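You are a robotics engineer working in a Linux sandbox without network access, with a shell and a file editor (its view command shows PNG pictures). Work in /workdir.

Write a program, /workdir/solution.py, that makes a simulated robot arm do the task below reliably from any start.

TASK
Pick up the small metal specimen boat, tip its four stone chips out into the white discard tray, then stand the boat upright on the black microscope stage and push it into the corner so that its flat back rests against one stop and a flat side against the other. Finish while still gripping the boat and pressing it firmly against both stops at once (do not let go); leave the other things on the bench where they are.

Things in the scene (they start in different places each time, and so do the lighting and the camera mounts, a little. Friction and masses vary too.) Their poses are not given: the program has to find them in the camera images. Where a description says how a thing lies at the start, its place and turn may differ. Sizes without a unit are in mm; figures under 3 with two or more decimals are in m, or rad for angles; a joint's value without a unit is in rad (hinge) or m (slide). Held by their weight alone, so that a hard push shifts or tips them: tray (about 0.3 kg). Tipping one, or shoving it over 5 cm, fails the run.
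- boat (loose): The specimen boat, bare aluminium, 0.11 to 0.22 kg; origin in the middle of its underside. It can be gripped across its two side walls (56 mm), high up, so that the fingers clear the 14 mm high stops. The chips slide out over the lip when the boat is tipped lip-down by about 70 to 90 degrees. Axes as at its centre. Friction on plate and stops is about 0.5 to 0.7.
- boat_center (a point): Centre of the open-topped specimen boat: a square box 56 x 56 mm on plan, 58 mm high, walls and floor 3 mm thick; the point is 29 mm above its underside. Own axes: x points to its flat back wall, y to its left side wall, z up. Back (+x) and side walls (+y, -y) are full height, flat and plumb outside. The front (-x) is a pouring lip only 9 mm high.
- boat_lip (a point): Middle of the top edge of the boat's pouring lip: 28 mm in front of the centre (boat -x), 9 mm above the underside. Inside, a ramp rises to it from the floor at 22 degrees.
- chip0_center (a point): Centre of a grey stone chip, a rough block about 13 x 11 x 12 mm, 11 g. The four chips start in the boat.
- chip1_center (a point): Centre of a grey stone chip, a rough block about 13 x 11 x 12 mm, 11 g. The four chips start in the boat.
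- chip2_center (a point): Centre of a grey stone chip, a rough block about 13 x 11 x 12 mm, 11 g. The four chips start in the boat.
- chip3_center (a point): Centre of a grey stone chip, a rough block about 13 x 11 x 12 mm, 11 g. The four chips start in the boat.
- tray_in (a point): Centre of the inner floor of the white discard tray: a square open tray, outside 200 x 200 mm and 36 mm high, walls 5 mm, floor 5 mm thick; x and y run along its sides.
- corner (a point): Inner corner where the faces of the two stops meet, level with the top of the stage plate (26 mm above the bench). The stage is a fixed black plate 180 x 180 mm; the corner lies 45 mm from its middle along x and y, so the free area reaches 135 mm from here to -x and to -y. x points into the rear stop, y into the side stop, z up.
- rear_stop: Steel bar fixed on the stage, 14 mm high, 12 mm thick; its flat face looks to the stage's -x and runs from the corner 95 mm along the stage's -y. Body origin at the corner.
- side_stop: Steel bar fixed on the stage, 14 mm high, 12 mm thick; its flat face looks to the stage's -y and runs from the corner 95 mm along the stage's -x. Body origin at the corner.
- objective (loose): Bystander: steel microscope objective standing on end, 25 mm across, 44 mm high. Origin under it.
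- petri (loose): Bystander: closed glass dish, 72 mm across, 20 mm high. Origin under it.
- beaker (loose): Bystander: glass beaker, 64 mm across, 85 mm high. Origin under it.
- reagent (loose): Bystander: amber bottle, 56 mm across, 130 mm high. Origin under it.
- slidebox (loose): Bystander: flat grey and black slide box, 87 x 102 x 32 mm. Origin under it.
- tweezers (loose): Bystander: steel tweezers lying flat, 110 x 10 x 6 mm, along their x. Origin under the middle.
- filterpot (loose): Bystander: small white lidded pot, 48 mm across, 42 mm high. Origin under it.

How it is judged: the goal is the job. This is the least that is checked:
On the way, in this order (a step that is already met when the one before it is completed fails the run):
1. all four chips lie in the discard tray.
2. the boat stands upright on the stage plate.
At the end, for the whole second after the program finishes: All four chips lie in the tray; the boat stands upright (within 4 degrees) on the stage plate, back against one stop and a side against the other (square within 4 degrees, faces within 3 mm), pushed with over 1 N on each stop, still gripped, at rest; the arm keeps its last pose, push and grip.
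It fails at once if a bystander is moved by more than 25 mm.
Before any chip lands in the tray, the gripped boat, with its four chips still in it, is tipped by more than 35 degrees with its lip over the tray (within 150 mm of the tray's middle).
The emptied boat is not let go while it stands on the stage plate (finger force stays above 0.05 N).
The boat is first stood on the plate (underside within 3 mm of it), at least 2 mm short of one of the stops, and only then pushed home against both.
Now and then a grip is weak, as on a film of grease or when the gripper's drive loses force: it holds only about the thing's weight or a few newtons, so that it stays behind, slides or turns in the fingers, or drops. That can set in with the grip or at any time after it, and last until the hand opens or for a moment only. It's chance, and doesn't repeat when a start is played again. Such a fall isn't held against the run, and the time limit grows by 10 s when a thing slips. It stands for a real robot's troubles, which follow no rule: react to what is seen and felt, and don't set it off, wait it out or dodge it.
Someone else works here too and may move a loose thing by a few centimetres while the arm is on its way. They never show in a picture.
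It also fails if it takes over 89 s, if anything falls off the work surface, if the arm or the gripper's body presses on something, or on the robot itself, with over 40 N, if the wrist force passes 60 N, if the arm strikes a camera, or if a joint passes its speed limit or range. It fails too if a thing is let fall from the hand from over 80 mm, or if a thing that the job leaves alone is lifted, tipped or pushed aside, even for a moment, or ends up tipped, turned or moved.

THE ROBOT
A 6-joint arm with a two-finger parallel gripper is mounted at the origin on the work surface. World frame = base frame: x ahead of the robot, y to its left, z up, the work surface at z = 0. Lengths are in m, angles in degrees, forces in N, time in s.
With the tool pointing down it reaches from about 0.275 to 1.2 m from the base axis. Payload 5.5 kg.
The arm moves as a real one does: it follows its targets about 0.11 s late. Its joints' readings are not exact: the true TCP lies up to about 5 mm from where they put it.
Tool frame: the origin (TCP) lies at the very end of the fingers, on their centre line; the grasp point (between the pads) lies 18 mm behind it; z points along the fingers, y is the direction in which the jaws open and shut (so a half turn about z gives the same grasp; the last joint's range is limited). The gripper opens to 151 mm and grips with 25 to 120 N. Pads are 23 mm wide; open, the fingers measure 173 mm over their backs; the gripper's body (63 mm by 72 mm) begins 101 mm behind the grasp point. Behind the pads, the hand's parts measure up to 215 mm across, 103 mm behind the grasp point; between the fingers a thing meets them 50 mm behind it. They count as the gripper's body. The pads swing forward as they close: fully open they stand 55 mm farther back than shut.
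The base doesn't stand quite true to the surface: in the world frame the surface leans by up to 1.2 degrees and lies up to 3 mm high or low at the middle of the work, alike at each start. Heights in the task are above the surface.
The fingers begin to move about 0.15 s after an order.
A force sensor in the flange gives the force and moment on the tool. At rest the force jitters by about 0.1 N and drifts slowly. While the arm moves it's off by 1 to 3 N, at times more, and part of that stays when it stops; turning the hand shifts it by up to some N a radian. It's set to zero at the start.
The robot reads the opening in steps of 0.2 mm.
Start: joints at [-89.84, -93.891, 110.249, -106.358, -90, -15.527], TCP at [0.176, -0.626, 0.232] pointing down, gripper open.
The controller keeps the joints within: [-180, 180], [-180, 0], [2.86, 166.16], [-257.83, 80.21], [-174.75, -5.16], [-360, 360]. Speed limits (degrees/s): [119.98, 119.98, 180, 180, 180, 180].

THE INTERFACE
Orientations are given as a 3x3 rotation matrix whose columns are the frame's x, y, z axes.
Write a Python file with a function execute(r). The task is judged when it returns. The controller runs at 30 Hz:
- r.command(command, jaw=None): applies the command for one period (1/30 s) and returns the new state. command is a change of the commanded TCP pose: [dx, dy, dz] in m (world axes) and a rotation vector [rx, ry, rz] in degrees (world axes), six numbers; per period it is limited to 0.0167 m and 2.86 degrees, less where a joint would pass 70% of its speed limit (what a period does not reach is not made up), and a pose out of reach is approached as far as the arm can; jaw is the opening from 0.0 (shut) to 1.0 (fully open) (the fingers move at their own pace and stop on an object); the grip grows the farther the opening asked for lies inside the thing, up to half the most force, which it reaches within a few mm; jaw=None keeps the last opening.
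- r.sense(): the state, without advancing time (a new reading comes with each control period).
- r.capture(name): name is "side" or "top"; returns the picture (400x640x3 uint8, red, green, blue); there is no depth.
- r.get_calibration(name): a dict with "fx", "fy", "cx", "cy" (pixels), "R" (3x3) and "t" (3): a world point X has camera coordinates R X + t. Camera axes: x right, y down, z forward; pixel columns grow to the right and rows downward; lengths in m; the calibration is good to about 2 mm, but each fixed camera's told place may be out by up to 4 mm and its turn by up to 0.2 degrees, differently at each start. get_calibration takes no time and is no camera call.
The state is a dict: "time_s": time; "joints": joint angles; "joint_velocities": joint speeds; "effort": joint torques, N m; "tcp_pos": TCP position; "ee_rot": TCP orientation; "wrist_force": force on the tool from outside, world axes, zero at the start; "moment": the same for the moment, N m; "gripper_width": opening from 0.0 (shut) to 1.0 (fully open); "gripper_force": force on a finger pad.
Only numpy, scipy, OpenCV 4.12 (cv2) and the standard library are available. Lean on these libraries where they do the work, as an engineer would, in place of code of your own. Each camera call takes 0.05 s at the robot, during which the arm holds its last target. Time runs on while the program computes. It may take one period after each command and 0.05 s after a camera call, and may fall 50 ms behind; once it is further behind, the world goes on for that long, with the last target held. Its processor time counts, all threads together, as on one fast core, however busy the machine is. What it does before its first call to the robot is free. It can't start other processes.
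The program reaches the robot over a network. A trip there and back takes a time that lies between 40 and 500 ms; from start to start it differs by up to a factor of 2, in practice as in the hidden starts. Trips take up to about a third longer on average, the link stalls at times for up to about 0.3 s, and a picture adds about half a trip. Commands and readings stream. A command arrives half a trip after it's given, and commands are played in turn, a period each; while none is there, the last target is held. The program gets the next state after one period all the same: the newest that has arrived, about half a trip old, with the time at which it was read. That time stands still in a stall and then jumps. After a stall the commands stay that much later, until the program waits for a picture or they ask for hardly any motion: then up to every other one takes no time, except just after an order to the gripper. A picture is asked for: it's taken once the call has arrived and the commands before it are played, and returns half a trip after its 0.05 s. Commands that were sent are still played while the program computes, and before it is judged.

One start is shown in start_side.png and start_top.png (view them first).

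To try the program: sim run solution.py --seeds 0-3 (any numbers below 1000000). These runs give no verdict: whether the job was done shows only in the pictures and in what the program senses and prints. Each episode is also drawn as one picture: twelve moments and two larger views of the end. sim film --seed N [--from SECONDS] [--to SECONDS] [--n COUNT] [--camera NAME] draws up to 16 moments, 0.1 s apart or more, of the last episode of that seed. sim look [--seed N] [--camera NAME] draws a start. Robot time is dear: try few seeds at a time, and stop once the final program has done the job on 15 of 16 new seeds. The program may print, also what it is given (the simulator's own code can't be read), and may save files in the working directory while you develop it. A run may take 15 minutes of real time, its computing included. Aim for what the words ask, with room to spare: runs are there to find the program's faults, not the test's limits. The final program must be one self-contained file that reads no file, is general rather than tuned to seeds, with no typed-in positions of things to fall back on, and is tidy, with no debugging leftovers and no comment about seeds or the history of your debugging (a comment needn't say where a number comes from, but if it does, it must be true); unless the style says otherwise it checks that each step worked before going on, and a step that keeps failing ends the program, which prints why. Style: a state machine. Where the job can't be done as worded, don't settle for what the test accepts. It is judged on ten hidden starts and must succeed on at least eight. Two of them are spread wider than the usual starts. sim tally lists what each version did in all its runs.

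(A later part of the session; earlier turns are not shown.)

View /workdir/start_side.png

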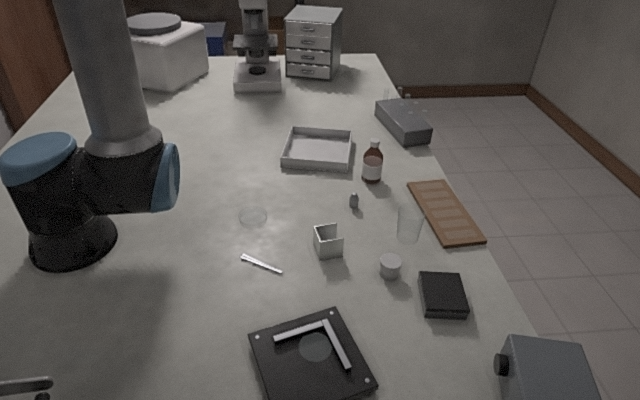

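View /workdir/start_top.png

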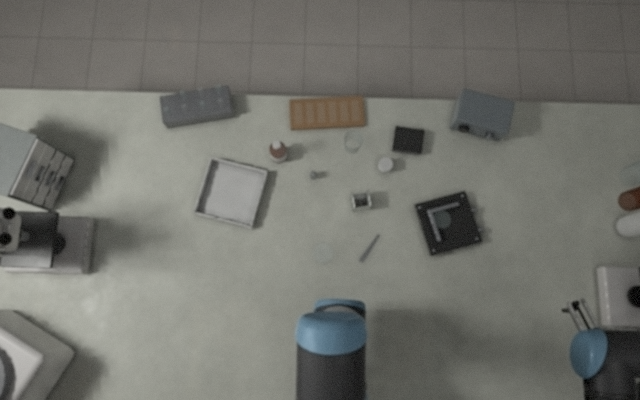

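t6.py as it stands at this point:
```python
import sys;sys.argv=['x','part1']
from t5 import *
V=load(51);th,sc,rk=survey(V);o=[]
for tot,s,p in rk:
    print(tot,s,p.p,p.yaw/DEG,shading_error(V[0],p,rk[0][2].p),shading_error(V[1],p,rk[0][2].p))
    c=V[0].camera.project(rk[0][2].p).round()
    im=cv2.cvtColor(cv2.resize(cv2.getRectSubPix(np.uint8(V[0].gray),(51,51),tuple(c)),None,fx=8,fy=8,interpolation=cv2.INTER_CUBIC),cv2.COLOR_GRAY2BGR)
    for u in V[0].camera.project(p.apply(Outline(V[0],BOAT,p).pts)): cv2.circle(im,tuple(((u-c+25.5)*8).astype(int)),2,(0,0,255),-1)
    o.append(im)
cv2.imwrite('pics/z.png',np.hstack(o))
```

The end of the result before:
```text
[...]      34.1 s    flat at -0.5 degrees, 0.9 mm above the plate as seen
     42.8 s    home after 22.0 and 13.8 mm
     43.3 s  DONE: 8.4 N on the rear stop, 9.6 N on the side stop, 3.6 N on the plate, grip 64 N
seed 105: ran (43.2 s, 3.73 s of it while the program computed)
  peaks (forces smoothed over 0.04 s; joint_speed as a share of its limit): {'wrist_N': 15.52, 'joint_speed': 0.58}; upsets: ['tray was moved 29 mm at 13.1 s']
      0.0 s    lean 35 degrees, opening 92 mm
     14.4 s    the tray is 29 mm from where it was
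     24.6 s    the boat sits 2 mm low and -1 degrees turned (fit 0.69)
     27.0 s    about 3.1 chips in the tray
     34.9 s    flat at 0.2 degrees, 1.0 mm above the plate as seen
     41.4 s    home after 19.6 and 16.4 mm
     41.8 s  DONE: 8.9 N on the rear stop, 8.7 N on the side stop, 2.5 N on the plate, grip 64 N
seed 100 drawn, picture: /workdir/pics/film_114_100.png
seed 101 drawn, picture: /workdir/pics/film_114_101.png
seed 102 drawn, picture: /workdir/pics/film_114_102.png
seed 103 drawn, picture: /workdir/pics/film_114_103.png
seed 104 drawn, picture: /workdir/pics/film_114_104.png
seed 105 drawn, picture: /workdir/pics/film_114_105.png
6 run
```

```bash
cd /workdir && grep -h -o "home after.*" all.log final.log | awk '{x+=$3;y+=$5;xx+=$3*$3;yy+=$5*$5;n++; if(m==""||$5<m)m=$5; if(k==""||$3<k)k=$3}END{print n,x/n,sqrt(xx/n-(x/n)^2),k,y/n,sqrt(yy/n-(y/n)^2),m}'; python3 -c "
import cv2;print(cv2.imread('pics/film_114_105.png').shape)"
```

View /workdir/pics/film_114_105.png

```text
30 22.92 3.93034 17.2 14.43 3.62851 8.1
(1125, 1200, 3)
```

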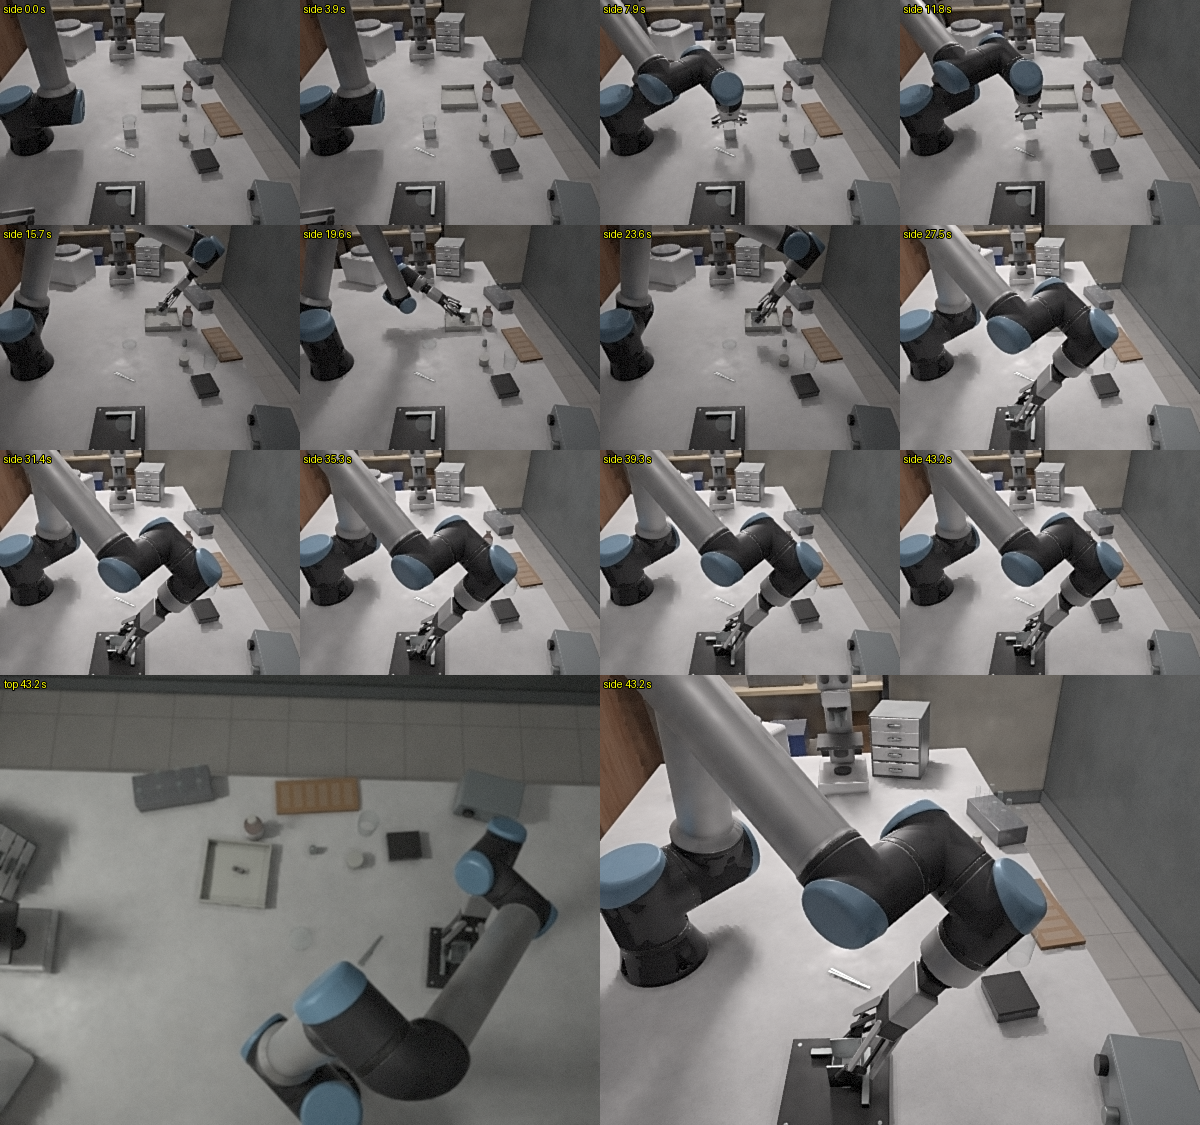

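```bash
cd /workdir && sim run solution.py --seeds 106-110 | tee -a final.log | grep -v -E "printed|s  (survey|aim|grasp|check_chips|confirm|take_stock|approach|lift|pour|inspect|stand|push|carry_to_tray|carry_to_stage)$" | cut -c1-260
```

```bash
cd /workdir && sim film --seed 105 --from 24.5 --to 24.7 --n 1 --camera side; python3 -c "
import cv2,glob,os;f=max(glob.glob('pics/part*105.png'),key=os.path.getmtime);print(f,cv2.imread(f).shape)"
```

```text
seed 106: ran (43.5 s, 3.67 s of it while the program computed)
  peaks (forces smoothed over 0.04 s; joint_speed as a share of its limit): {'wrist_N': 12.97, 'joint_speed': 0.47}
      0.0 s    lean 35 degrees, opening 92 mm
     23.7 s    the boat sits 5 mm low and 4 degrees turned (fit 0.61)
     26.1 s    about 3.2 chips in the tray
     34.0 s    flat at 0.3 degrees, 0.7 mm above the plate as seen
     41.7 s    home after 22.7 and 17.4 mm
     42.1 s  DONE: 8.7 N on the rear stop, 9.1 N on the side stop, 3.1 N on the plate, grip 64 N
seed 107: ran (48.9 s, 3.77 s of it while the program computed)
  peaks (forces smoothed over 0.04 s; joint_speed as a share of its limit): {'wrist_N': 13.24, 'joint_speed': 0.6}
      0.0 s    lean 35 degrees, opening 92 mm
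     13.0 s  carry_to_tray failed: finger force fell to 34 N at 55.3 mm
     15.9 s    the boat sits 6 mm low and 0 degrees turned (fit 0.63)
     27.3 s    the boat sits 6 mm low and 0 degrees turned (fit 0.64)
     29.7 s    about 4.7 chips in the tray
     36.9 s    flat at 1.1 degrees, 4.0 mm above the plate as seen
     47.1 s    home after 27.7 and 17.6 mm
     47.5 s  DONE: 8.4 N on the rear stop, 9.4 N on the side stop, 3.8 N on the plate, grip 70 N
seed 108: ran (43.34 s, 3.97 s of it while the program computed)
  peaks (forces smoothed over 0.04 s; joint_speed as a share of its limit): {'wrist_N': 13.03, 'joint_speed': 0.58}; upsets: ['tray was moved 27 mm at 13.2 s']
      0.0 s    lean 35 degrees, opening 92 mm
     14.8 s    the tray is 26 mm from where it was
     24.8 s    the boat sits 2 mm low and 1 degrees turned (fit 0.61)
     27.0 s    about 4.1 chips in the tray
     35.1 s    flat at 0.0 degrees, 1.4 mm above the plate as seen
     41.5 s    home after 17.1 and 16.6 mm
     42.0 s  DONE: 9.5 N on the rear stop, 8.6 N on the side stop, 2.3 N on the plate, grip 64 N
seed 109: ran (41.69 s, 3.78 s of it while the program computed)
  peaks (forces smoothed over 0.04 s; joint_speed as a share of its limit): {'wrist_N': 12.48, 'joint_speed': 0.52}
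      0.0 s    lean 35 degrees, opening 92 mm
     23.3 s    the boat sits 1 mm low and 2 degrees turned (fit 0.65)
     25.6 s    about 4.0 chips in the tray
     33.5 s    flat at -0.8 degrees, -0.4 mm above the plate as seen
     39.9 s    home after 17.2 and 16.8 mm
     40.4 s  DONE: 9.2 N on the rear stop, 8.6 N on the side stop, 2.5 N on the plate, grip 64 N
seed 110: ran (42.05 s, 3.86 s of it while the program computed)
  peaks (forces smoothed over 0.04 s; joint_speed as a share of its limit): {'wrist_N': 16.29, 'joint_speed': 0.58}
      0.0 s    lean 35 degrees, opening 92 mm
     23.5 s    the boat sits 3 mm low and 2 degrees turned (fit 0.65)
     25.7 s    about 5.0 chips in the tray
     33.8 s    flat at -0.3 degrees, 0.8 mm above the plate as seen
     40.2 s    home after 18.4 and 18.0 mm
     40.7 s  DONE: 9.2 N on the rear stop, 8.8 N on the side stop, 2.6 N on the plate, grip 64 N
seed 106 drawn, picture: /workdir/pics/film_119_106.png
seed 107 drawn, picture: /workdir/pics/film_119_107.png
seed 108 drawn, picture: /workdir/pics/film_119_108.png
seed 109 drawn, picture: /workdir/pics/film_119_109.png
seed 110 drawn, picture: /workdir/pics/film_119_110.png
5 run
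```

```text
picture: /workdir/pics/part_7_105.png
pics/part_7_105.png (450, 1200, 3)
```

```bash
cd /workdir && sim run solution.py --seeds 111-115 | tee -a final.log | grep -v -E "printed|s  (survey|aim|grasp|check_chips|confirm|take_stock|approach|lift|pour|inspect|stand|push|carry_to_tray|carry_to_stage)$" | cut -c1-260; python3 - <<'E'
import cv2,glob,numpy as np
o=[]
for s in range(100,116):
    im=cv2.imread(glob.glob('pics/film_*_%d.png'%s)[-1])[675:,:600]
    x=im[110:340,150:520].copy(); cv2.putText(x,str(s),(2,15),0,.5,(0,255,255),1); o.append(cv2.convertScaleAbs(cv2.resize(x,None,fx=1.35,fy=1.35,interpolation=cv2.INTER_CUBIC),alpha=1.3))
cv2.imwrite('pics/z.png',np.vstack([np.hstack(o[i:i+4]) for i in range(0,16,4)]))
E
```

View /workdir/pics/z.png

```text
seed 111: ran (42.63 s, 3.65 s of it while the program computed)
  peaks (forces smoothed over 0.04 s; joint_speed as a share of its limit): {'wrist_N': 15.64, 'joint_speed': 0.59}
      0.0 s    lean 35 degrees, opening 92 mm
     22.7 s    the boat sits 1 mm low and 3 degrees turned (fit 0.62)
     25.0 s    about 4.6 chips in the tray
     33.2 s    flat at -0.5 degrees, -0.5 mm above the plate as seen
     40.8 s    home after 17.2 and 15.9 mm
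     41.3 s  DONE: 8.3 N on the rear stop, 9.1 N on the side stop, 3.8 N on the plate, grip 63 N
seed 112: ran (53.56 s, 3.77 s of it while the program computed)
  peaks (forces smoothed over 0.04 s; joint_speed as a share of its limit): {'wrist_N': 19.23, 'joint_speed': 0.56}
      0.0 s    lean 35 degrees, opening 92 mm
     10.9 s    back down without feeling the bench
     11.3 s  lift failed: finger force fell to 9 N at 56.0 mm
     11.7 s    lean 35 degrees, opening 92 mm
     31.8 s    the boat sits -1 mm low and 1 degrees turned (fit 0.69)
     34.8 s    about 3.9 chips in the tray
     43.4 s    flat at -0.1 degrees, 0.2 mm above the plate as seen
     51.7 s    home after 19.7 and 17.9 mm
     52.2 s  DONE: 8.4 N on the rear stop, 9.6 N on the side stop, 3.5 N on the plate, grip 64 N
seed 113: ran (41.94 s, 3.6 s of it while the program computed)
  peaks (forces smoothed over 0.04 s; joint_speed as a share of its limit): {'wrist_N': 14.0, 'joint_speed': 0.41}
      0.0 s    lean 35 degrees, opening 92 mm
     22.4 s    the boat sits 0 mm low and 2 degrees turned (fit 0.62)
     24.4 s    about 4.1 chips in the tray
     32.3 s    flat at -0.2 degrees, 0.9 mm above the plate as seen
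     40.1 s    home after 20.0 and 11.7 mm
     40.6 s  DONE: 8.6 N on the rear stop, 10.1 N on the side stop, 3.6 N on the plate, grip 64 N
seed 114: ran (43.09 s, 3.82 s of it while the program computed)
  peaks (forces smoothed over 0.04 s; joint_speed as a share of its limit): {'wrist_N': 12.91, 'joint_speed': 0.49}
      0.0 s    lean 35 degrees, opening 92 mm
     22.7 s    the boat sits -1 mm low and 1 degrees turned (fit 0.64)
     25.2 s    about 4.8 chips in the tray
     33.2 s    flat at -0.3 degrees, -0.3 mm above the plate as seen
     41.3 s    home after 19.5 and 14.3 mm
     41.7 s  DONE: 8.4 N on the rear stop, 9.0 N on the side stop, 3.9 N on the plate, grip 64 N
seed 115: ran (42.05 s, 3.75 s of it while the program computed)
  peaks (forces smoothed over 0.04 s; joint_speed as a share of its limit): {'wrist_N': 13.37, 'joint_speed': 0.57}
      0.0 s    lean 35 degrees, opening 92 mm
     23.4 s    the boat sits 4 mm low and 2 degrees turned (fit 0.58)
     25.7 s    about 4.5 chips in the tray
     33.7 s    flat at 0.0 degrees, 0.8 mm above the plate as seen
     40.2 s    home after 19.2 and 19.2 mm
     40.7 s  DONE: 8.7 N on the rear stop, 8.9 N on the side stop, 3.0 N on the plate, grip 64 N
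seed 111 drawn, picture: /workdir/pics/film_124_111.png
seed 112 drawn, picture: /workdir/pics/film_124_112.png
seed 113 drawn, picture: /workdir/pics/film_124_113.png
seed 114 drawn, picture: /workdir/pics/film_124_114.png
seed 115 drawn, picture: /workdir/pics/film_124_115.png
5 run
```

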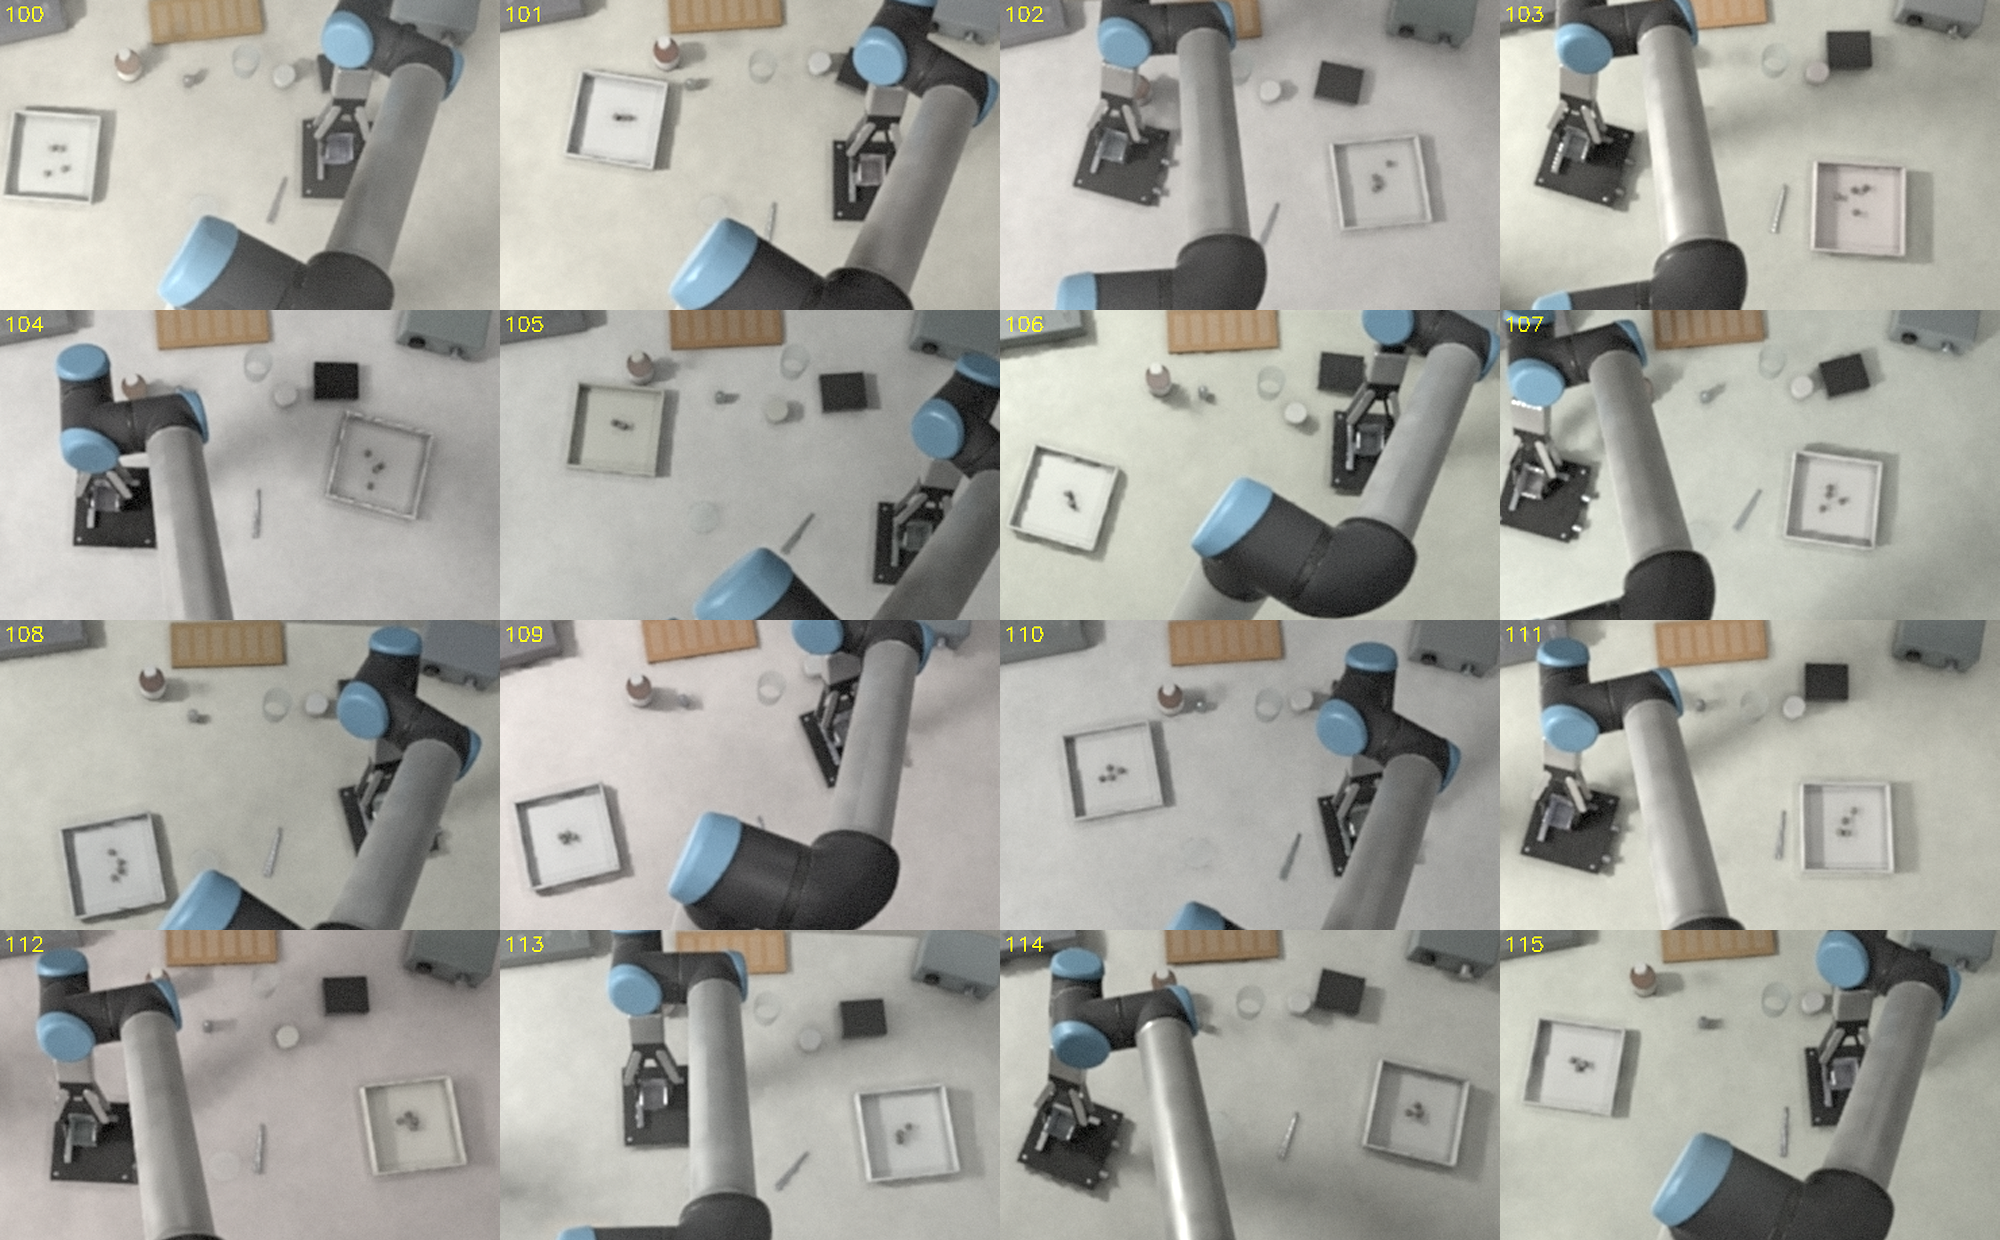

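```bash
cd /workdir && python3 - <<'E'
import cv2,glob,numpy as np,subprocess,re
rows=[]
for s,t in ((101,23.6),(105,24.6),(106,23.7)):
    f=re.search(r'/\S+png',subprocess.run(f'sim film --seed {s} --from {t} --to {t+.2} --n 1 --camera side',shell=True,capture_output=True,text=True).stdout)[0]
    a=cv2.imread(f)[110:290,200:440]
    b=cv2.imread(glob.glob('pics/film_*_%d.png'%s)[-1])[675:]
    rows.append(np.vstack([cv2.resize(x,(660,495),interpolation=cv2.INTER_CUBIC) for x in (a,b[300:450,750:950])]))
cv2.imwrite('pics/z.png',cv2.convertScaleAbs(np.hstack(rows),alpha=1.3))
E
sim tally | tail -4; md5sum solution.py; grep -n -i -E "seed|debug|open\(" solution.py; wc -l solution.py
```

View /workdir/pics/z.png

```text
version 10, dev.py: 6 runs, on seeds 29,32-36; peak wrist force 16 N, highest fall 79 mm, largest shift of a thing to be left alone 0 mm
version 11, dev.py: 2 runs, on seeds 35-36; peak wrist force 15 N, highest fall 72 mm, largest shift of a thing to be left alone 0 mm
version 12, dev.py: 2 runs, on seeds 37-38; peak wrist force 15 N, highest fall 15 mm, largest shift of a thing to be left alone 0 mm
version 13, solution.py as it stands: 16 runs, on seeds 100-115; peak wrist force 21 N, highest fall 29 mm, largest shift of a thing to be left alone 0 mm
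f59a13d9a59d7b7ea1559ec1ad5b861c  solution.py
1327 solution.py
```

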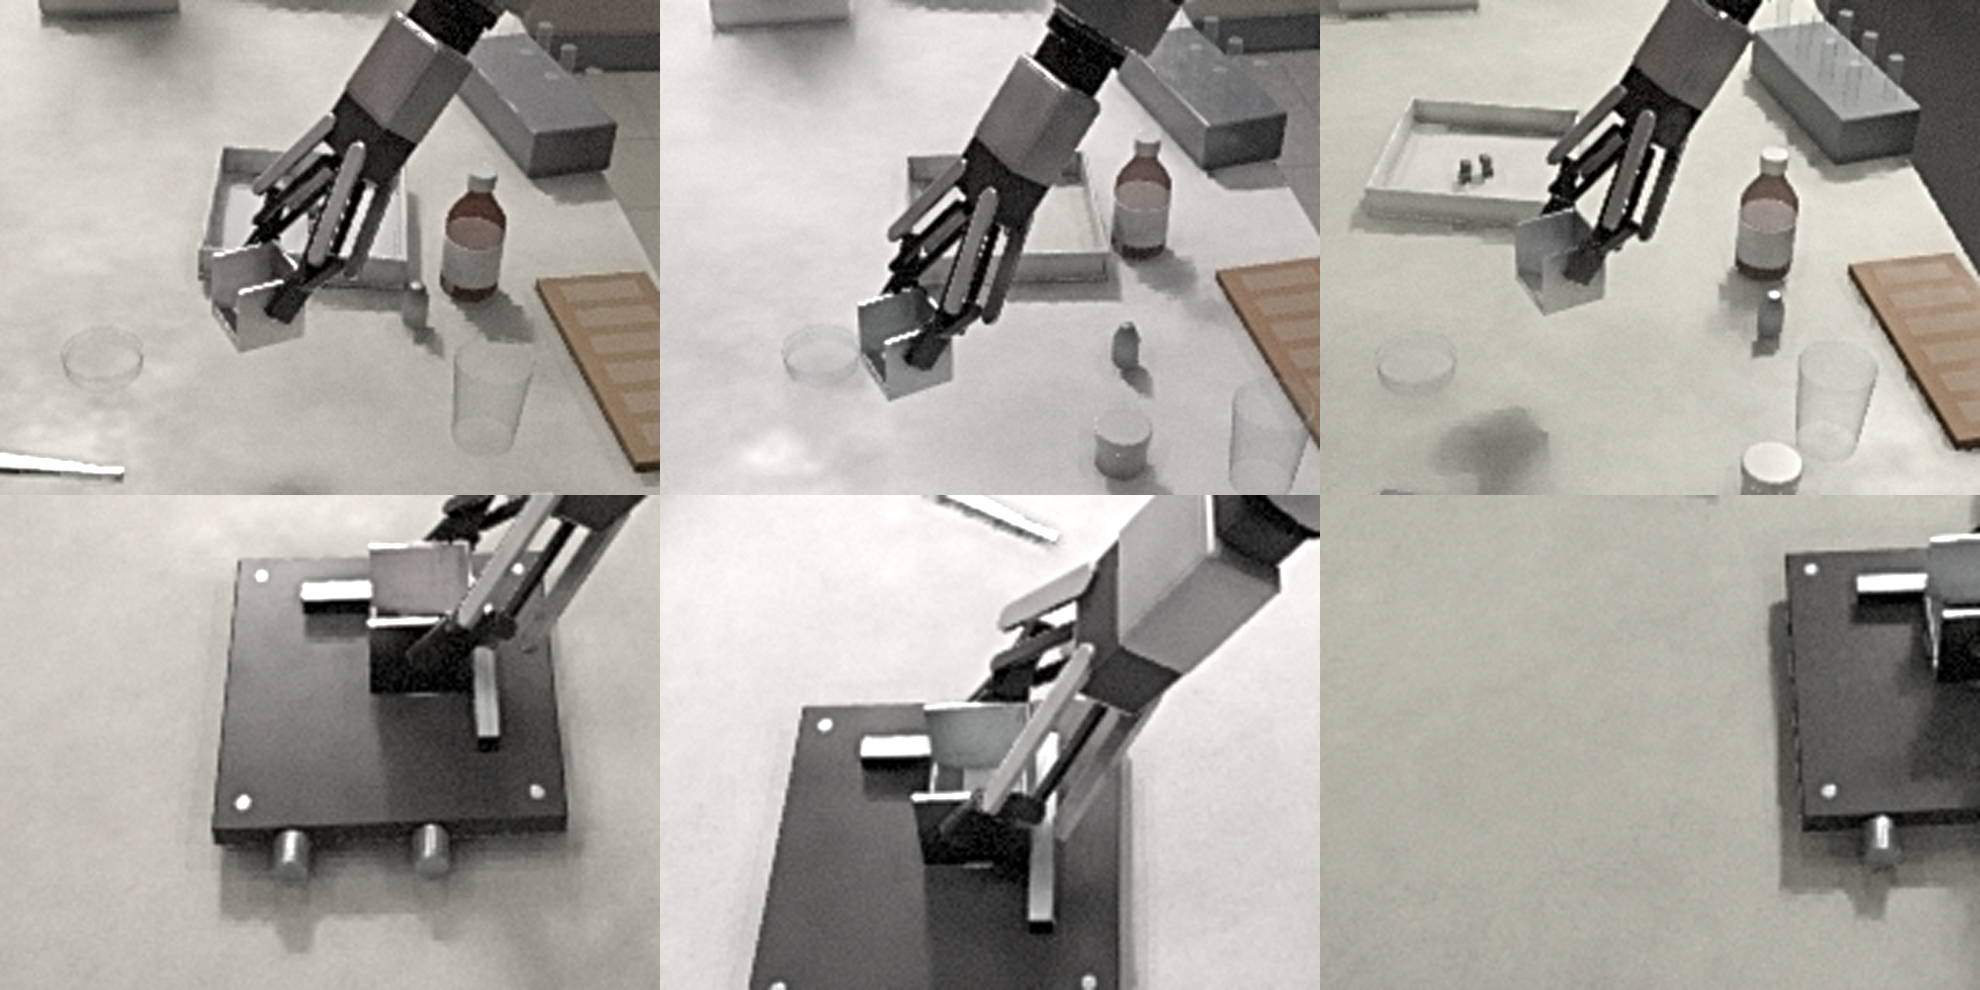

